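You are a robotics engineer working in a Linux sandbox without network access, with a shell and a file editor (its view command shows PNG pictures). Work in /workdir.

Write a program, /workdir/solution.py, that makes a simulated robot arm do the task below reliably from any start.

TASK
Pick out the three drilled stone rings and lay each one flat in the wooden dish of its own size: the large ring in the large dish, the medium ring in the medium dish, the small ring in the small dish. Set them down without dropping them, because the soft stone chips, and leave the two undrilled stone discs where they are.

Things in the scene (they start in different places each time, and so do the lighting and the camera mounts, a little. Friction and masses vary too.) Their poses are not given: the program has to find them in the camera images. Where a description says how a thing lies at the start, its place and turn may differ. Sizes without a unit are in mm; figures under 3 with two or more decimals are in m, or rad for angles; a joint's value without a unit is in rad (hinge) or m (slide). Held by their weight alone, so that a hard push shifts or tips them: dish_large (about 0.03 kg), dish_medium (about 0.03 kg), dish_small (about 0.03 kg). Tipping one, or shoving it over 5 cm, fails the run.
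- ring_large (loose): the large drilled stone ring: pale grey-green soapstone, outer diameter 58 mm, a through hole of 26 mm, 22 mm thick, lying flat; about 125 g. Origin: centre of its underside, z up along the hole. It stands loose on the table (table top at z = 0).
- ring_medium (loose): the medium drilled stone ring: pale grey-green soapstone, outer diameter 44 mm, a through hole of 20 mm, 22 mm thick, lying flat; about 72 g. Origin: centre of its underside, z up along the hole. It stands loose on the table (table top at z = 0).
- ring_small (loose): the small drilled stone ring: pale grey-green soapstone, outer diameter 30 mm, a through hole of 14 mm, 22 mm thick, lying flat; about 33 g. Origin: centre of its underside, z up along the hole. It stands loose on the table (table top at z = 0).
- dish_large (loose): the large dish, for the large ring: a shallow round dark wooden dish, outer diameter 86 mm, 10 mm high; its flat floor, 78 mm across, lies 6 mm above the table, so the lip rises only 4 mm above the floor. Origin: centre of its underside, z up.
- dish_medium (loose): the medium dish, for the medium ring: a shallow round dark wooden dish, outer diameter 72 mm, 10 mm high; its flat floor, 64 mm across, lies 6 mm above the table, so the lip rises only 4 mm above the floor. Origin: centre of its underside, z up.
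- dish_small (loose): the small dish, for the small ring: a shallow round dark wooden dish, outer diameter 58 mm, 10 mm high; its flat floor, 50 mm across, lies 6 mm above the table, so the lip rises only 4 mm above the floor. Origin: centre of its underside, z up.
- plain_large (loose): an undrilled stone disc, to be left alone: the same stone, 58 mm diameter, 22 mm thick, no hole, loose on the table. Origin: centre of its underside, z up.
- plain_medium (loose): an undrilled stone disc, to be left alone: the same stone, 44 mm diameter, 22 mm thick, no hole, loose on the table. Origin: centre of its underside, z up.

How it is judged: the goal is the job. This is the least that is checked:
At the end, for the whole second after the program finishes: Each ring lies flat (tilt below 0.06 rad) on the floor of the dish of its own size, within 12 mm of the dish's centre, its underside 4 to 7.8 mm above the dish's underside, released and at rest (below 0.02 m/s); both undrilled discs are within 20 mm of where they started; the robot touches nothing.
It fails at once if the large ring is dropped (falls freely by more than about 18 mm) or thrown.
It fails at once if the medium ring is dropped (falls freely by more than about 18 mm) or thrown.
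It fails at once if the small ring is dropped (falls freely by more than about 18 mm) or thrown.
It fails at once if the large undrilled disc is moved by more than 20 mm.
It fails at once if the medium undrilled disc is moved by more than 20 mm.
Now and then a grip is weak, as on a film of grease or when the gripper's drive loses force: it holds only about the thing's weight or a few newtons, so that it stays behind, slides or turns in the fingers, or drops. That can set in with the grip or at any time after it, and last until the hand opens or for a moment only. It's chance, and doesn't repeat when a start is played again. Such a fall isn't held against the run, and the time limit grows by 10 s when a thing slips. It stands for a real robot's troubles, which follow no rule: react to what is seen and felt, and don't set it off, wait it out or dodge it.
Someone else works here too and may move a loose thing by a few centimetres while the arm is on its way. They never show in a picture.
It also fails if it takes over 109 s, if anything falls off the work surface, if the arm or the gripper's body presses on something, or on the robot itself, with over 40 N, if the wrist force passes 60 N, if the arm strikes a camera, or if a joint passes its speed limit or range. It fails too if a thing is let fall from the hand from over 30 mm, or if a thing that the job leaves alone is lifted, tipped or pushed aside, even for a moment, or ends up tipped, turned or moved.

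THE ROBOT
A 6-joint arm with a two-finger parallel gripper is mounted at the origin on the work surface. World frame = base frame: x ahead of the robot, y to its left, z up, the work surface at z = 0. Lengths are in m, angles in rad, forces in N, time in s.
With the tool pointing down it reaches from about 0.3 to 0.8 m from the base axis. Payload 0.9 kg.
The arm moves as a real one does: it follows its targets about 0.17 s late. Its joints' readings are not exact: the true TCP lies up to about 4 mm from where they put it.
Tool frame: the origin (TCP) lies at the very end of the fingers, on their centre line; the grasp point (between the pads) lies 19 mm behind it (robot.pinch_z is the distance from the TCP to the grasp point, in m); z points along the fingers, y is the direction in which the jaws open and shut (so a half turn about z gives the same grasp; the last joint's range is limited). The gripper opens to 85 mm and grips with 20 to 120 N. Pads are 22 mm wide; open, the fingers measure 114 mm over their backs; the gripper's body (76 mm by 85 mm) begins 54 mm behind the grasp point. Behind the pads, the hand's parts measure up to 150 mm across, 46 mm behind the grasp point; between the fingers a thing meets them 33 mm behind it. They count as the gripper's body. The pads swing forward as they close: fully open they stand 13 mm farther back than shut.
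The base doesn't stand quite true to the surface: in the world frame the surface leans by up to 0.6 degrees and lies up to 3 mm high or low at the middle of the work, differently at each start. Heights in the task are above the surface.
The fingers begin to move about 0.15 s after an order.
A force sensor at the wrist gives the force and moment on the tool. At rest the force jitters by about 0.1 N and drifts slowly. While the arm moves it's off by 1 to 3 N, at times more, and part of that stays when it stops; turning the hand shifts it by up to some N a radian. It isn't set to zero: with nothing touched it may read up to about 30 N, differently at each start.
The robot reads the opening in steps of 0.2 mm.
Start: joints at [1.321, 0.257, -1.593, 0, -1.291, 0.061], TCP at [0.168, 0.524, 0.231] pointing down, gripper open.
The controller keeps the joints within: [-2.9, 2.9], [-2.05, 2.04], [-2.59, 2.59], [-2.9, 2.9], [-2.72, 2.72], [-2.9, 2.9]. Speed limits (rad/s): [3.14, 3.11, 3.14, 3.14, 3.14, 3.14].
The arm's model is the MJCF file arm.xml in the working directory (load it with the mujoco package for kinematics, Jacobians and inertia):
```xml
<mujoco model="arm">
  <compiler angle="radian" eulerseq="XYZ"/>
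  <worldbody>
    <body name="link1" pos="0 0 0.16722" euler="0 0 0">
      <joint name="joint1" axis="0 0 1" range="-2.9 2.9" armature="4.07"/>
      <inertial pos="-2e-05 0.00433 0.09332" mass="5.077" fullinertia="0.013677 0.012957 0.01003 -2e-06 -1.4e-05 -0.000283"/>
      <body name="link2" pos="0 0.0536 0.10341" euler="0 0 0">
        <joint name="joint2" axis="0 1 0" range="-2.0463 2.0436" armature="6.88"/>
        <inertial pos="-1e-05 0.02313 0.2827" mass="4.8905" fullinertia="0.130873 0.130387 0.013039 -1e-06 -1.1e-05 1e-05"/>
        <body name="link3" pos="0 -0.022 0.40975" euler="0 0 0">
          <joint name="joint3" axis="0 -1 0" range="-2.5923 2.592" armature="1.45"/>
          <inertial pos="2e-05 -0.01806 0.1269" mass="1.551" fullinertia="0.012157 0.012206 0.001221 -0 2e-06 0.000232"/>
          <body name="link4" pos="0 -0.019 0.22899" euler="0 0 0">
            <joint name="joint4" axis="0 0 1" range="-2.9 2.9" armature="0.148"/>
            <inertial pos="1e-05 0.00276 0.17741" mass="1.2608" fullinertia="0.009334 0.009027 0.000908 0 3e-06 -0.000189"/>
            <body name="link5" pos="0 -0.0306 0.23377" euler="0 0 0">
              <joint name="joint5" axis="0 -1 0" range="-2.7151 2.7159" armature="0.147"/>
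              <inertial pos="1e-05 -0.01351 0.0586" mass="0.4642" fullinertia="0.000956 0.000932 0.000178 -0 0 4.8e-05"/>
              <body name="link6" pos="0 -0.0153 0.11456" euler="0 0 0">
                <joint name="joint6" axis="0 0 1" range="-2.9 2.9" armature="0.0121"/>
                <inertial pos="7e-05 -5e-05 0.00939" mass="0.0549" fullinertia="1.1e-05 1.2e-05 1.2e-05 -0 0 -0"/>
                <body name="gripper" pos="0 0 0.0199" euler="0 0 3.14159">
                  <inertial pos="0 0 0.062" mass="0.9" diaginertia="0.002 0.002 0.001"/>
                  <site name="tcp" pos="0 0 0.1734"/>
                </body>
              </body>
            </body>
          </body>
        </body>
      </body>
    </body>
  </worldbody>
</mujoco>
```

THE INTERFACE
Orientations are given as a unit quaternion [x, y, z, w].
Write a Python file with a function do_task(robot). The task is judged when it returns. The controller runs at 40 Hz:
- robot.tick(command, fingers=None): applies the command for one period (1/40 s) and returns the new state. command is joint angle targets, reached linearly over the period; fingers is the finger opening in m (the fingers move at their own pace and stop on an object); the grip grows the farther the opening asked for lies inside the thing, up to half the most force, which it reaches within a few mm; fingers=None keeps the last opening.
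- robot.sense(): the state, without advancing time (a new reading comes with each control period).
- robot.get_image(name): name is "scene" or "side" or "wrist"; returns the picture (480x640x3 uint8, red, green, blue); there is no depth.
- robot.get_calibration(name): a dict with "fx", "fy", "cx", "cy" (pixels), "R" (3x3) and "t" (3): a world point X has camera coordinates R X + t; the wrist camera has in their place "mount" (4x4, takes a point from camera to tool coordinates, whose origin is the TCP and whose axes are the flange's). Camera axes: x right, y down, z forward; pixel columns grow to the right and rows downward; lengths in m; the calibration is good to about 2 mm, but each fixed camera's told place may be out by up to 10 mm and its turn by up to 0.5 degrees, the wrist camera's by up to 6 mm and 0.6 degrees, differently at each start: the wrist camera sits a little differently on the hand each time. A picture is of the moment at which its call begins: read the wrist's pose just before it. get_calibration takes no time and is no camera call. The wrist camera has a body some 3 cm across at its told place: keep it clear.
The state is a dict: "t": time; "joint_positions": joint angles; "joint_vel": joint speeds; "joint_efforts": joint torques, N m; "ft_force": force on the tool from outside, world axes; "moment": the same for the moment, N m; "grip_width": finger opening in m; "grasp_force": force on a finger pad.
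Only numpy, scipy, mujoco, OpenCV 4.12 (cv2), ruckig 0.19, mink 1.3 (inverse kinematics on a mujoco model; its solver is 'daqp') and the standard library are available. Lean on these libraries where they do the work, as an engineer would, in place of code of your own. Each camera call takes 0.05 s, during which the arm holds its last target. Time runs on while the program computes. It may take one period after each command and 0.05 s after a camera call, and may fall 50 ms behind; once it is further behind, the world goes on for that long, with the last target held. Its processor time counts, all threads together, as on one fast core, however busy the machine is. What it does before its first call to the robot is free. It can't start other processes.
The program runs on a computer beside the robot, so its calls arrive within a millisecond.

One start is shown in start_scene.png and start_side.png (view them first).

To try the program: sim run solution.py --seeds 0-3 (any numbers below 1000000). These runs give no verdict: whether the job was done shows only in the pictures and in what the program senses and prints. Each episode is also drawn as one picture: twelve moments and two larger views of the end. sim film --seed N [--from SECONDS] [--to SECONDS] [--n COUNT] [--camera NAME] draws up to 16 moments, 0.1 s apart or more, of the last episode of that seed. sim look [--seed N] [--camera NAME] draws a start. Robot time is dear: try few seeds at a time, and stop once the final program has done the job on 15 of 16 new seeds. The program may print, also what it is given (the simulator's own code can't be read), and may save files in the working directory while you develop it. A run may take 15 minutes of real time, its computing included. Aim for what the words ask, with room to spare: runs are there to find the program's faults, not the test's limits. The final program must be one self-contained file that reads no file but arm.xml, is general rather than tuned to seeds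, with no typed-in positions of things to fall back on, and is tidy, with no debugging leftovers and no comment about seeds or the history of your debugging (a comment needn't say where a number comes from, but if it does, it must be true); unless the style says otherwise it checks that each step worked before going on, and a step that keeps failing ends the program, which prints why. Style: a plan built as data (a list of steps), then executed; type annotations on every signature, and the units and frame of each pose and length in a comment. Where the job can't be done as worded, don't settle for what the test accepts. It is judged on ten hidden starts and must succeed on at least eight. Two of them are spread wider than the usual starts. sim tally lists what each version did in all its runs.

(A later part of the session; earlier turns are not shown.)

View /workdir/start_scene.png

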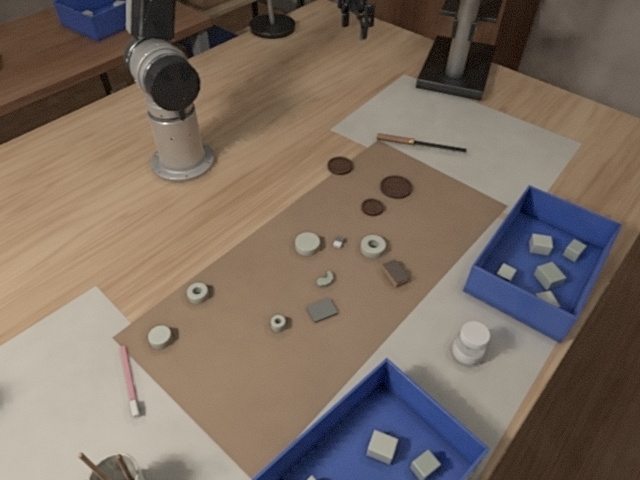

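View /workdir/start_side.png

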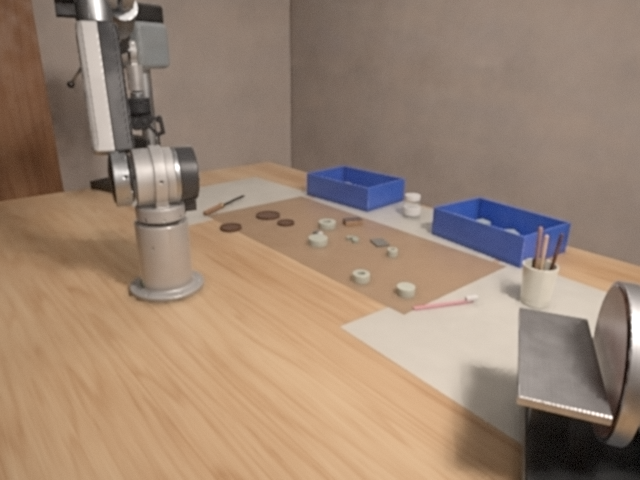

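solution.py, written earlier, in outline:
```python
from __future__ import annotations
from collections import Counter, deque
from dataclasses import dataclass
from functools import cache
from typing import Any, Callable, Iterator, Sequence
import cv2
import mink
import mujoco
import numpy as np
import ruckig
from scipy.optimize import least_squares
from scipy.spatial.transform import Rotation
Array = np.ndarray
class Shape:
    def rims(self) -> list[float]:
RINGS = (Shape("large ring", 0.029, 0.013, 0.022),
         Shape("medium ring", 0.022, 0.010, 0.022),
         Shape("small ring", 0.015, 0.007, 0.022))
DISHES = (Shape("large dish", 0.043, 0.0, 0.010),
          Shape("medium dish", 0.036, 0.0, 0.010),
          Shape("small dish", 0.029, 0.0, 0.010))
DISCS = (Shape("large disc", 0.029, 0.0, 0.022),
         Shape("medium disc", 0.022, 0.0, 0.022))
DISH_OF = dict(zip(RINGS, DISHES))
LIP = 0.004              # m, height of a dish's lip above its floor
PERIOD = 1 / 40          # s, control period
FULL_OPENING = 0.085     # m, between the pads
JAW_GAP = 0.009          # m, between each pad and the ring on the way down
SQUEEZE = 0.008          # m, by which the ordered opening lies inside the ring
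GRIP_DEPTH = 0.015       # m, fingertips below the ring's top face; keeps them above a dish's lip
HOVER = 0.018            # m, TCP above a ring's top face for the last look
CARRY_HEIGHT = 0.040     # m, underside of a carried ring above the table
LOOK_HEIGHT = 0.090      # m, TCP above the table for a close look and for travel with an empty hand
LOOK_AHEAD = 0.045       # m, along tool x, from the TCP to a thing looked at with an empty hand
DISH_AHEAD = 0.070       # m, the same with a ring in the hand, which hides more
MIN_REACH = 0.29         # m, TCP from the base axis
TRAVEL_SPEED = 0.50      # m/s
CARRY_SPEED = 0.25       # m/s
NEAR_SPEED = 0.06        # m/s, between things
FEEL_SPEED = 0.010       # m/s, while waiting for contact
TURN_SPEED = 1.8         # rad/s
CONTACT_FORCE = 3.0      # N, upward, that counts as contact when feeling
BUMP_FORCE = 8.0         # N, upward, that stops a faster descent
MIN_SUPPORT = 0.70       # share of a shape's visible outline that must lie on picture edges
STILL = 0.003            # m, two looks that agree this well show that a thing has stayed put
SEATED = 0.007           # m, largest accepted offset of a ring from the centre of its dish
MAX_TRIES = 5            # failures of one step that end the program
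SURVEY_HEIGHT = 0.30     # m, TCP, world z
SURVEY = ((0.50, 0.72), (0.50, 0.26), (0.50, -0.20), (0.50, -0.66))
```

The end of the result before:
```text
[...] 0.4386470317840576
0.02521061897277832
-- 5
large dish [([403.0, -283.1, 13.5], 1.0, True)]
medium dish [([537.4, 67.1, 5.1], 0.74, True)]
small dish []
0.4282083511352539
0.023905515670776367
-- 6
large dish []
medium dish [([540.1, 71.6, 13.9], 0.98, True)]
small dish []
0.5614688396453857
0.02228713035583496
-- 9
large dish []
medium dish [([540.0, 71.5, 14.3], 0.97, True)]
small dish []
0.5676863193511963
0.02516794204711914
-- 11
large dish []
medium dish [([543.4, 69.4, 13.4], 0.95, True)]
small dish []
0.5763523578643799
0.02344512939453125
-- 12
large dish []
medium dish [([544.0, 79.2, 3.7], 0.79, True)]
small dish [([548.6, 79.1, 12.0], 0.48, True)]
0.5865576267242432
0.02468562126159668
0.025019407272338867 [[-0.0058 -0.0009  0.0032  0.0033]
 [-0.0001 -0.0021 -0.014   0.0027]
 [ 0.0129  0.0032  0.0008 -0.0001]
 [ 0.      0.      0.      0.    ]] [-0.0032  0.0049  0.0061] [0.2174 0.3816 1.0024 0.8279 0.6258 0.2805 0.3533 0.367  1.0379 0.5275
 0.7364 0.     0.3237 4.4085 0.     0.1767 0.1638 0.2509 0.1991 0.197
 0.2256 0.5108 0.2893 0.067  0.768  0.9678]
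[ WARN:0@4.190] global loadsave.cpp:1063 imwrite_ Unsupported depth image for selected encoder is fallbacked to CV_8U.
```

```bash
cd /workdir; mkdir -p dev/rec; cat > dev/tail.py <<'E'

# ---- dev logging
import pickle as _pk, time as _tm, os as _os
np.set_printoptions(precision=4,suppress=True,linewidth=200)
_LOG={'pics':[],'ticks':[],'finds':[]}
class _R:
    def __init__(s,r): s.r=r; s.pinch_z=r.pinch_z
    def tick(s,q,f=None):
        st=s.r.tick(q,f); _LOG['ticks'].append((np.array(q),f,st)); return st
    def sense(s): return s.r.sense()
    def get_calibration(s,n): c=s.r.get_calibration(n); _LOG['cal']=c; return c
    def get_image(s,n): im=s.r.get_image(n); s.last=im; return im
_op=Job.picture
def _picture(self):
    p=_op(self); p.id=len(_LOG['pics']); _LOG['pics'].append(dict(img=self.robot.last,tool=p.tool,mount=self.calibration.mount,plane=self.calibration.plane,w=self.arm.state['grip_width'],t=self.arm.state['t'],q=self.arm.state['joint_positions'])); return p
Job.picture=_picture
_of=Picture.find
def _find(self,shape,planes,reach,slack=(0.003,0.005)):
    s=_of(self,shape,planes,reach,slack); _LOG['finds'].append((self.id,shape.name,list(planes),reach,slack,s and s.pose,s and s.support,np.packbits(self.clear>0)))
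    if _V and self.tool[2,3]<.25: print('     pic',self.id,shape.name,s and ((s.pose[:3,3]*1000).round(1),round(tilt(s.pose),3),round(s.support,2)))
    return s
Picture.find=_find
_od=Arm.descend
def _desc(self,goal,speed,limit):
    n=len(_LOG['ticks']); f0=self.state['ft_force'][2]; c=_od(self,goal,speed,limit); f=np.array([t[2]['ft_force'][2] for t in _LOG['ticks'][n:]])-f0
    if _V: print('     descend',speed,'goal',round(goal[2,3]*1000,1),'contact',c is not None and round(c[2,3]*1000,1),'f',f.min().round(1),f.max().round(1),f[-1].round(1))
    return c
Arm.descend=_desc
_oa=adjust
def adjust(m,v):
    c,x=_oa(m,v); print('     mount',(c.mount-m)[:3,3]*1000,'plane',c.plane,'n',len(x),'miss med/max',np.median(x).round(4),x.max().round(4)); return c,x
def _wrap(n):
    o=getattr(Job,n)
    def f(self,*a):
        if _V: print(f"{self.arm.state['t']:.1f}",n,*[x.name for x in a])
        o(self,*a)
        if n=='grasp' and _V: print('     bias',self.tip_bias,'w',self.arm.state['grip_width'],'gf',self.arm.state['grasp_force'])
        if n in('lift','carry') and _V: print('     in_hand',(self.in_hand[:3,3]*1000).round(1),round(tilt(self.in_hand),3))
        if n=='check': print('     offset',a[0].name,((self.where[a[0]]-self.where[DISH_OF[a[0]]])[:3,3]*1000).round(1),round(tilt(self.where[a[0]]),3))
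    f.__name__=n; setattr(Job,n,f)
for _n in 'survey calibrate reach grasp lift carry set_down check withdraw'.split(): _wrap(_n)
def do_task(robot):
    try: execute(Job(_R(robot)),build_plan())
    finally:
        k=round(robot.get_calibration('wrist')['fx']*1000); print('rec',k)
        _pk.dump(_LOG,open(f'dev/rec/{k}.pkl','wb'))
E
cat > dev/go.sh <<'E'
cd /workdir; (cat solution.py; echo "_V=${2:-1}"; cat dev/tail.py; [ -n "$3" ] && cat $3) > dev/run.py; sim run dev/run.py --seeds $1
E
bash dev/go.sh 2
```

```text
seed 2: ran (83.99 s, 1.77 s of it while the program computed)
  peaks (forces smoothed over 0.04 s; joint_speed as a share of its limit): {'wrist_N': 19.11, 'joint_speed': 0.62}; upsets: ['ring_large was moved 19 mm at 8.4 s']
  printed:
    0.0 survey
    6.5 calibrate
         pic 4 small dish (array([577.3, 275.4,  10.9]), 0.001, 0.91)
         pic 4 medium dish None
         pic 4 medium disc (array([626. , 190.1,  21.3]), 0.0, 1.0)
         pic 5 small dish (array([576.5, 269.9,  11. ]), 0.001, 0.93)
         pic 5 medium disc (array([624.8, 184.3,  22.2]), 0.0, 0.97)
         pic 6 small dish (array([582.9, 266.1,  16.7]), 0.001, 0.97)
         pic 6 large ring (array([483.7, 190.8,  21.2]), 0.001, 0.99)
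         pic 6 medium disc (array([630.7, 181.9,  22. ]), 0.0, 0.98)
         mount [ 4.8833  1.5844 -0.049 ] plane [-0.0011  0.0013  0.0084] n 27 miss med/max 0.0002 0.0197
    12.3 reach large ring
         pic 7 large ring (array([483.4, 195.8,  23.2]), 0.002, 0.95)
         pic 8 large ring (array([483.3, 195.9,  22.6]), 0.002, 0.95)
    15.3 grasp large ring
         descend 0.06 goal 4.9 contact False f -0.4 0.7 -0.3
         descend 0.01 goal -19.2 contact -6.6 f -0.2 12.9 12.9
         bias 0.0025577875710916555 w 0.056337 gf 63.67025703191757
    18.8 lift large ring
         pic 9 large ring (array([484.2, 197.7,  64.7]), 0.019, 0.92)
         in_hand [  2.2   0.2 -19.3] 0.019
    19.6 carry large ring
         pic 10 large ring None
    22.2 s, carry large ring: the large ring is not seen in the hand
    22.2 reach large ring
         descend 0.06 goal 7.5 contact 9.7 f -0.7 12.6 12.6
         pic 11 large ring (array([ 347.6, -242. ,   21.5]), 0.003, 0.81)
         pic 11 large ring (array([ 348.1, -242. ,   23.9]), 0.207, 0.94)
         pic 12 large ring (array([ 348.4, -242. ,   24.4]), 0.206, 0.83)
    26.4 grasp large ring
         descend 0.06 goal 7.6 contact False f -0.5 0.9 0.3
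         descend 0.01 goal -14.0 contact -7.8 f -0.3 14.7 14.7
         bias -0.0003834842364429658 w 0.056548 gf 62.31436237692833
    30.3 lift large ring
         pic 13 large ring None
    31.1 s, lift large ring: the large ring is not seen in the hand
    31.1 reach large ring
         descend 0.06 goal 12.5 contact False f -0.5 1.0 -0.0
         descend 0.01 goal -1.5 contact 4.8 f -0.2 3.8 3.5
         pic 14 large ring (array([ 346.9, -241.9,   21.7]), 0.003, 0.85)
         pic 15 large ring None
    36.6 s, reach large ring: the large ring is no longer under the hand
    36.6 reach large ring
         pic 16 large ring (array([ 346.9, -241.9,   21.7]), 0.003, 0.81)
         pic 16 large ring (array([ 347.4, -241.9,   24.6]), 0.217, 0.97)
         pic 17 large ring (array([ 347.8, -241.9,   25.3]), 0.217, 0.9)
    39.2 grasp large ring
         descend 0.06 goal 5.6 contact False f -0.5 0.6 -0.0
         descend 0.01 goal -15.9 contact -7.5 f -0.2 14.5 14.5
         bias -0.001006667041692947 w 0.055704000000000004 gf 62.368537187576294
    42.9 lift large ring
         pic 18 large ring None
    43.7 s, lift large ring: the large ring is not seen in the hand
    43.7 reach large ring
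         descend 0.06 goal 12.1 contact False f -0.7 0.3 -0.2
         descend 0.01 goal -1.9 contact 5.4 f -0.2 14.8 14.8
         pic 19 large ring (array([ 346. , -241.5,   21.6]), 0.003, 0.85)
         pic 20 large ring None
    49.1 s, reach large ring: the large ring is no longer under the hand
    49.1 reach large ring
         pic 21 large ring (array([ 346. , -241.5,   21.6]), 0.003, 0.87)
         pic 22 large ring None
    51.7 s, reach large ring: the large ring is no longer under the hand
    51.7 reach large ring
         pic 23 large ring (array([ 346. , -241.5,   21.5]), 0.003, 0.84)
         pic 23 large ring (array([ 346.5, -241.5,   24.1]), 0.208, 0.96)
         pic 24 large ring (array([ 346.9, -241.5,   24.8]), 0.208, 0.83)
    54.3 grasp large ring
         descend 0.06 goal 4.5 contact False f -0.5 0.4 -0.2
         descend 0.01 goal -17.1 contact -7.7 f -0.3 12.6 12.6
         bias -0.000752085832602431 w 0.055704000000000004 gf 62.39248897880316
    57.9 lift large ring
         pic 25 large ring None
    58.7 s, lift large ring: the large ring is not seen in the hand
    58.7 reach large ring
         descend 0.06 goal 12.1 contact False f -0.6 0.6 0.0
         descend 0.01 goal -1.9 contact 5.1 f -0.4 14.6 14.6
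         pic 26 large ring (array([ 345.1, -241.3,   21. ]), 0.004, 0.84)
         pic 26 large ring (array([ 345.5, -241.3,   23.6]), 0.197, 0.94)
         pic 27 large ring (array([ 345.8, -241.2,   24. ]), 0.196, 0.85)
    64.1 grasp large ring
         descend 0.06 goal 3.9 contact False f -0.6 0.9 -0.2
         descend 0.01 goal -17.7 contact -7.6 f -0.3 12.6 12.6
         bias 0.00018536970471870473 w 0.055704000000000004 gf 62.38018121570349
    67.6 lift large ring
         pic 28 large ring None
    68.5 s, lift large ring: the large ring is not seen in the hand
    68.5 reach large ring
         descend 0.06 goal 12.7 contact False f -0.3 0.9 0.6
         descend 0.01 goal -1.3 contact 5.2 f -0.2 7.5 6.1
         pic 29 large ring (array([ 346.5, -241.7,   18.4]), 0.002, 0.95)
         pic 30 large ring (array([ 346.4, -242. ,   19.2]), 0.002, 0.87)
    73.9 grasp large ring
         descend 0.06 goal -0.3 contact False f -0.8 0.6 -0.1
         descend 0.01 goal -22.4 contact -10.3 f -0.1 19.2 19.2
         bias 0.0022865006896502504 w 0.056126 gf 63.61861512064934
    77.2 lift large ring
         pic 31 large ring None
    78.1 s, lift large ring: the large ring is not seen in the hand
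         descend 0.06 goal 8.7 contact False f -0.3 0.8 0.4
         descend 0.01 goal -5.3 contact 1.4 f -0.4 17.8 17.8
    81.5 withdraw
    Giving up: 'lift large ring' failed 5 times, last because the large ring is not seen in the hand.
    rec 348416
seed 2 drawn, picture: /workdir/pics/film_2_2.png
1 run
```

```bash
cd /workdir; cat > dev/show.py <<'E'
import sys; sys.path.insert(0,'.')
from solution import *
import pickle
np.set_printoptions(precision=4,suppress=True,linewidth=200)
SH={s.name:s for s in RINGS+DISHES+DISCS}
def load(k): return pickle.load(open(f'dev/rec/{k}.pkl','rb'))
def pic(D,i):
    c=D['cal'];K=np.array([[c['fx'],0,c['cx']],[0,c['fy'],c['cy']],[0,0,1]]);p=D['pics'][i]
    return Picture(p['img'],K,p['tool'],p['mount'],p['w'])
def draw(D,i,z=1):
    P=pic(D,i);o=cv2.resize(D['pics'][i]['img'][...,::-1],None,fx=z,fy=z,interpolation=cv2.INTER_CUBIC)
    cs,_=cv2.findContours(cv2.resize(P.clear,None,fx=z,fy=z),cv2.RETR_LIST,cv2.CHAIN_APPROX_SIMPLE);cv2.drawContours(o,cs,-1,(255,128,0),1)
    for f in D['finds']:
        if f[0]==i:
            T=f[5] if f[5] is not None else f[2][0]
            for r in SH[f[1]].rims:
                for u in P.project(transform(T,circle(r,count=32))): cv2.circle(o,tuple(((u+.5)*z-.5).round().astype(int)),1,(0,255,0) if f[5] is not None else(0,0,255),-1)
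    cv2.putText(o,str(i),(150*z,150*z) if z>1 else(10,30),0,1,(0,0,255),2)
    return o
if __name__=='__main__':
    D=load(sys.argv[1]);z=int(sys.argv[2]);ims=[draw(D,int(i),z) for i in sys.argv[3:]]
    if z>1: ims=[i[130*z:400*z,200*z:520*z] for i in ims]
    while len(ims)%3: ims.append(ims[0]*0)
    cv2.imwrite('m.png',np.vstack([np.hstack(ims[i:i+3]) for i in range(0,len(ims),3)]))
E
python dev/show.py 348416 2 8 9 10 11 13 15; python -c "
import sys;sys.path.insert(0,'dev')
from show import *
D=load(348416);A=Arm.__new__(Arm);A.model=mujoco.MjModel.from_xml_path('arm.xml');A.data=mujoco.MjData(A.model)
for q,f,s in D['ticks']:
  if 16.4<s['t']<19: print(round(s['t'],3),round(A.forward(q)[2,3]*1000,2),round(A.forward(s['joint_positions'])[2,3]*1000,2),s['ft_force'].round(1),round(s['grip_width'],4),round(s['grasp_force'],1))
"
```

View /workdir/m.png

```text
16.425 4.88 5.46 [ -0.2  -4.2 -16.4] 0.076 0.0
16.45 4.88 5.39 [ -0.3  -4.2 -16.5] 0.076 0.0
16.475 4.88 5.3 [ -0.2  -4.2 -16.5] 0.076 0.0
16.5 4.87 5.31 [ -0.1  -4.2 -16.3] 0.076 0.0
16.525 4.83 5.26 [ -0.2  -4.3 -16.3] 0.076 0.0
16.55 4.7 5.24 [ -0.1  -4.3 -16.3] 0.076 0.0
16.575 4.49 5.22 [ -0.2  -4.2 -16.2] 0.076 0.0
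16.6 4.25 5.17 [ -0.3  -4.2 -16.2] 0.076 0.0
16.625 4.0 5.14 [ -0.4  -4.1 -16.3] 0.076 0.0
16.65 3.75 5.05 [ -0.3  -4.2 -16.2] 0.076 0.0
16.675 3.5 4.94 [ -0.4  -4.3 -16.3] 0.076 0.0
16.7 3.25 4.79 [ -0.3  -4.2 -16.2] 0.076 0.0
16.725 3.0 4.61 [ -0.4  -4.4 -16.4] 0.076 0.0
16.75 2.75 4.4 [ -0.4  -4.4 -16.2] 0.076 0.0
16.775 2.5 4.18 [ -0.5  -4.4 -16.4] 0.076 0.0
16.8 2.25 3.96 [ -0.5  -4.4 -16.3] 0.076 0.0
16.825 2.0 3.67 [ -0.6  -4.4 -16.2] 0.076 0.0
16.85 1.75 3.41 [ -0.4  -4.5 -16.2] 0.076 0.0
16.875 1.5 3.15 [ -0.6  -4.6 -16.1] 0.076 0.0
16.9 1.25 2.9 [ -0.6  -4.6 -15.8] 0.076 0.0
16.925 1.0 2.62 [ -0.6  -4.5 -16. ] 0.076 0.0
16.95 0.75 2.36 [ -0.4  -4.6 -16.1] 0.076 0.0
16.975 0.5 2.12 [ -0.3  -4.5 -16.3] 0.076 0.0
17.0 0.25 1.86 [ -0.2  -4.6 -16.5] 0.076 0.0
17.025 -0.0 1.62 [ -0.2  -4.4 -16.5] 0.076 0.0
17.05 -0.25 1.35 [ -0.4  -4.4 -16.4] 0.076 0.0
17.075 -0.5 1.1 [ -0.2  -4.3 -16.3] 0.076 0.0
17.1 -0.75 0.86 [ -0.3  -4.  -16.4] 0.076 0.0
17.125 -1.0 0.61 [ -0.5  -4.2 -16.6] 0.076 0.0
17.15 -1.25 0.37 [ -0.7  -4.2 -16.5] 0.076 0.0
17.175 -1.5 0.09 [ -0.7  -4.5 -16.5] 0.076 0.0
17.2 -1.75 -0.12 [ -0.6  -4.3 -16.5] 0.076 0.0
17.225 -2.0 -0.39 [ -0.5  -4.1 -16.4] 0.076 0.0
17.25 -2.25 -0.62 [ -0.4  -4.2 -16.4] 0.076 0.0
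17.275 -2.5 -0.88 [ -0.4  -4.2 -16.4] 0.076 0.0
17.3 -2.75 -1.11 [ -0.5  -4.3 -16.3] 0.076 0.0
17.325 -3.0 -1.35 [ -0.5  -4.1 -16.3] 0.076 0.0
17.35 -3.25 -1.64 [ -0.5  -3.9 -16.3] 0.076 0.0
17.375 -3.5 -1.86 [ -0.6  -4.  -16.2] 0.076 0.0
17.4 -3.75 -2.15 [ -0.6  -4.2 -16.4] 0.076 0.0
17.425 -4.0 -2.4 [ -0.6  -4.2 -16.5] 0.076 0.0
17.45 -4.25 -2.63 [ -0.4  -4.2 -16.7] 0.076 0.0
17.475 -4.5 -2.88 [ -0.4  -4.4 -16.8] 0.076 0.0
17.5 -4.75 -3.12 [ -0.3  -4.4 -16.6] 0.076 0.0
17.525 -5.0 -3.39 [ -0.4  -4.2 -16.5] 0.076 0.0
17.55 -5.25 -3.6 [ -0.4  -4.2 -16.4] 0.076 0.0
17.575 -5.5 -3.9 [ -0.3  -4.2 -16.5] 0.076 0.0
17.6 -5.75 -4.15 [ -0.2  -4.4 -16.2] 0.076 0.0
17.625 -6.0 -4.37 [ -0.3  -4.5 -16.2] 0.076 0.0
17.65 -6.25 -4.64 [ -0.3  -4.4 -16.3] 0.076 0.0
17.675 -6.5 -4.88 [ -0.4  -4.3 -16.4] 0.076 0.0
17.7 -6.75 -5.11 [ -0.3  -4.4 -16.5] 0.076 0.0
17.725 -7.0 -5.37 [ -0.5  -4.4 -16.4] 0.076 0.0
17.75 -7.25 -5.64 [ -0.5  -4.3 -16.6] 0.076 0.0
17.775 -7.5 -5.88 [ -0.5  -4.4 -16.4] 0.076 0.0
17.8 -7.75 -6.12 [ -0.5  -4.4 -16.1] 0.076 0.0
17.825 -8.0 -6.32 [ -0.4  -4.1 -16.2] 0.076 0.0
17.85 -8.25 -6.61 [ -1.3  -4.6 -11.8] 0.076 2.5
17.875 -6.61 -6.64 [-3.1 -3.9 -5.1] 0.076 5.7
17.9 -6.61 -6.66 [-3.7 -3.3 -3.6] 0.076 6.3
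17.925 -6.6 -6.71 [-3.7 -3.3 -3.6] 0.076 6.3
17.95 -6.53 -6.72 [-3.7 -3.4 -3.7] 0.076 6.3
17.975 -6.35 -6.68 [-3.6 -3.4 -3.6] 0.076 6.3
18.0 -6.01 -6.7 [-3.5 -3.4 -3.7] 0.076 6.3
18.025 -5.44 -6.7 [-3.6 -3.3 -3.7] 0.076 6.3
18.05 -4.62 -6.68 [-3.6 -3.3 -3.7] 0.076 6.3
18.075 -3.61 -6.69 [-3.5 -3.3 -3.7] 0.076 6.3
18.1 -2.45 -6.7 [-3.6 -3.3 -3.7] 0.076 6.3
18.125 -1.21 -6.7 [-3.6 -3.3 -3.7] 0.076 6.3
18.15 0.05 -6.7 [-3.5 -3.3 -4.4] 0.076 6.0
18.175 1.29 -6.61 [ -1.9  -2.6 -10.2] 0.076 3.0
18.2 2.44 -6.44 [ -0.2  -4.4 -16.2] 0.076 0.0
18.225 3.45 -6.14 [ -0.   -3.9 -16.3] 0.076 0.0
18.25 4.27 -5.59 [ -0.3  -4.1 -16.3] 0.076 0.0
18.275 4.84 -4.84 [ -0.1  -4.  -16.2] 0.076 0.0
18.3 5.19 -3.9 [ -0.6  -3.9 -16.3] 0.076 0.0
18.325 5.36 -2.8 [ -0.3  -4.  -16.1] 0.076 0.0
18.35 5.43 -1.67 [ -0.1  -4.3 -16.2] 0.076 0.0
18.375 5.44 -0.56 [ -0.4  -4.  -15.9] 0.076 0.0
18.4 5.44 0.44 [ -0.5  -4.2 -16.1] 0.076 0.0
18.425 5.44 1.31 [ -0.6  -4.1 -15.8] 0.076 0.0
18.45 5.44 2.06 [ -0.4  -3.9 -16. ] 0.076 0.0
18.475 5.44 2.6 [ -0.5  -4.  -16.2] 0.076 0.0
18.5 5.44 3.07 [ -0.4  -3.8 -16.3] 0.076 0.0
18.525 5.44 3.37 [ -0.5  -3.9 -16.6] 0.076 0.0
18.55 5.44 3.6 [ -0.5  -3.9 -16.7] 0.0736 0.0
18.575 5.44 3.82 [ -0.5  -3.9 -16.6] 0.0703 0.0
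18.6 5.44 3.92 [ -0.5  -4.1 -16.6] 0.0667 0.0
18.625 5.44 4.03 [ -0.5  -4.2 -16.4] 0.0633 0.0
18.65 5.44 4.11 [  0.7  -5.1 -14.9] 0.0595 1.3
18.675 5.44 4.68 [-1.6 -4.9 -2.5] 0.0568 62.5
18.7 5.44 5.01 [ -0.4  -4.6 -17.5] 0.0563 64.0
18.725 5.44 5.09 [ -0.3  -4.2 -16.9] 0.0563 63.6
18.75 5.44 5.04 [ -0.5  -4.2 -17.7] 0.0563 63.7
18.775 5.44 5.08 [ -0.3  -3.8 -17.4] 0.0563 63.7
18.8 5.44 5.04 [ -0.5  -4.1 -17.5] 0.0563 63.7
18.825 5.46 5.04 [ -0.4  -4.  -17.4] 0.0563 63.7
18.85 5.59 5.06 [ -0.5  -4.1 -17.5] 0.0563 63.7
18.875 5.96 5.04 [ -0.5  -4.  -17.4] 0.0563 63.7
18.9 6.67 5.06 [ -0.6  -4.  -17.5] 0.0563 63.7
18.925 7.85 5.02 [ -0.5  -4.  -17.5] 0.0563 63.7
18.95 9.58 5.03 [ -0.5  -3.9 -17.5] 0.0563 63.7
18.975 11.88 5.1 [ -0.7  -4.  -17.9] 0.0563 63.7
```

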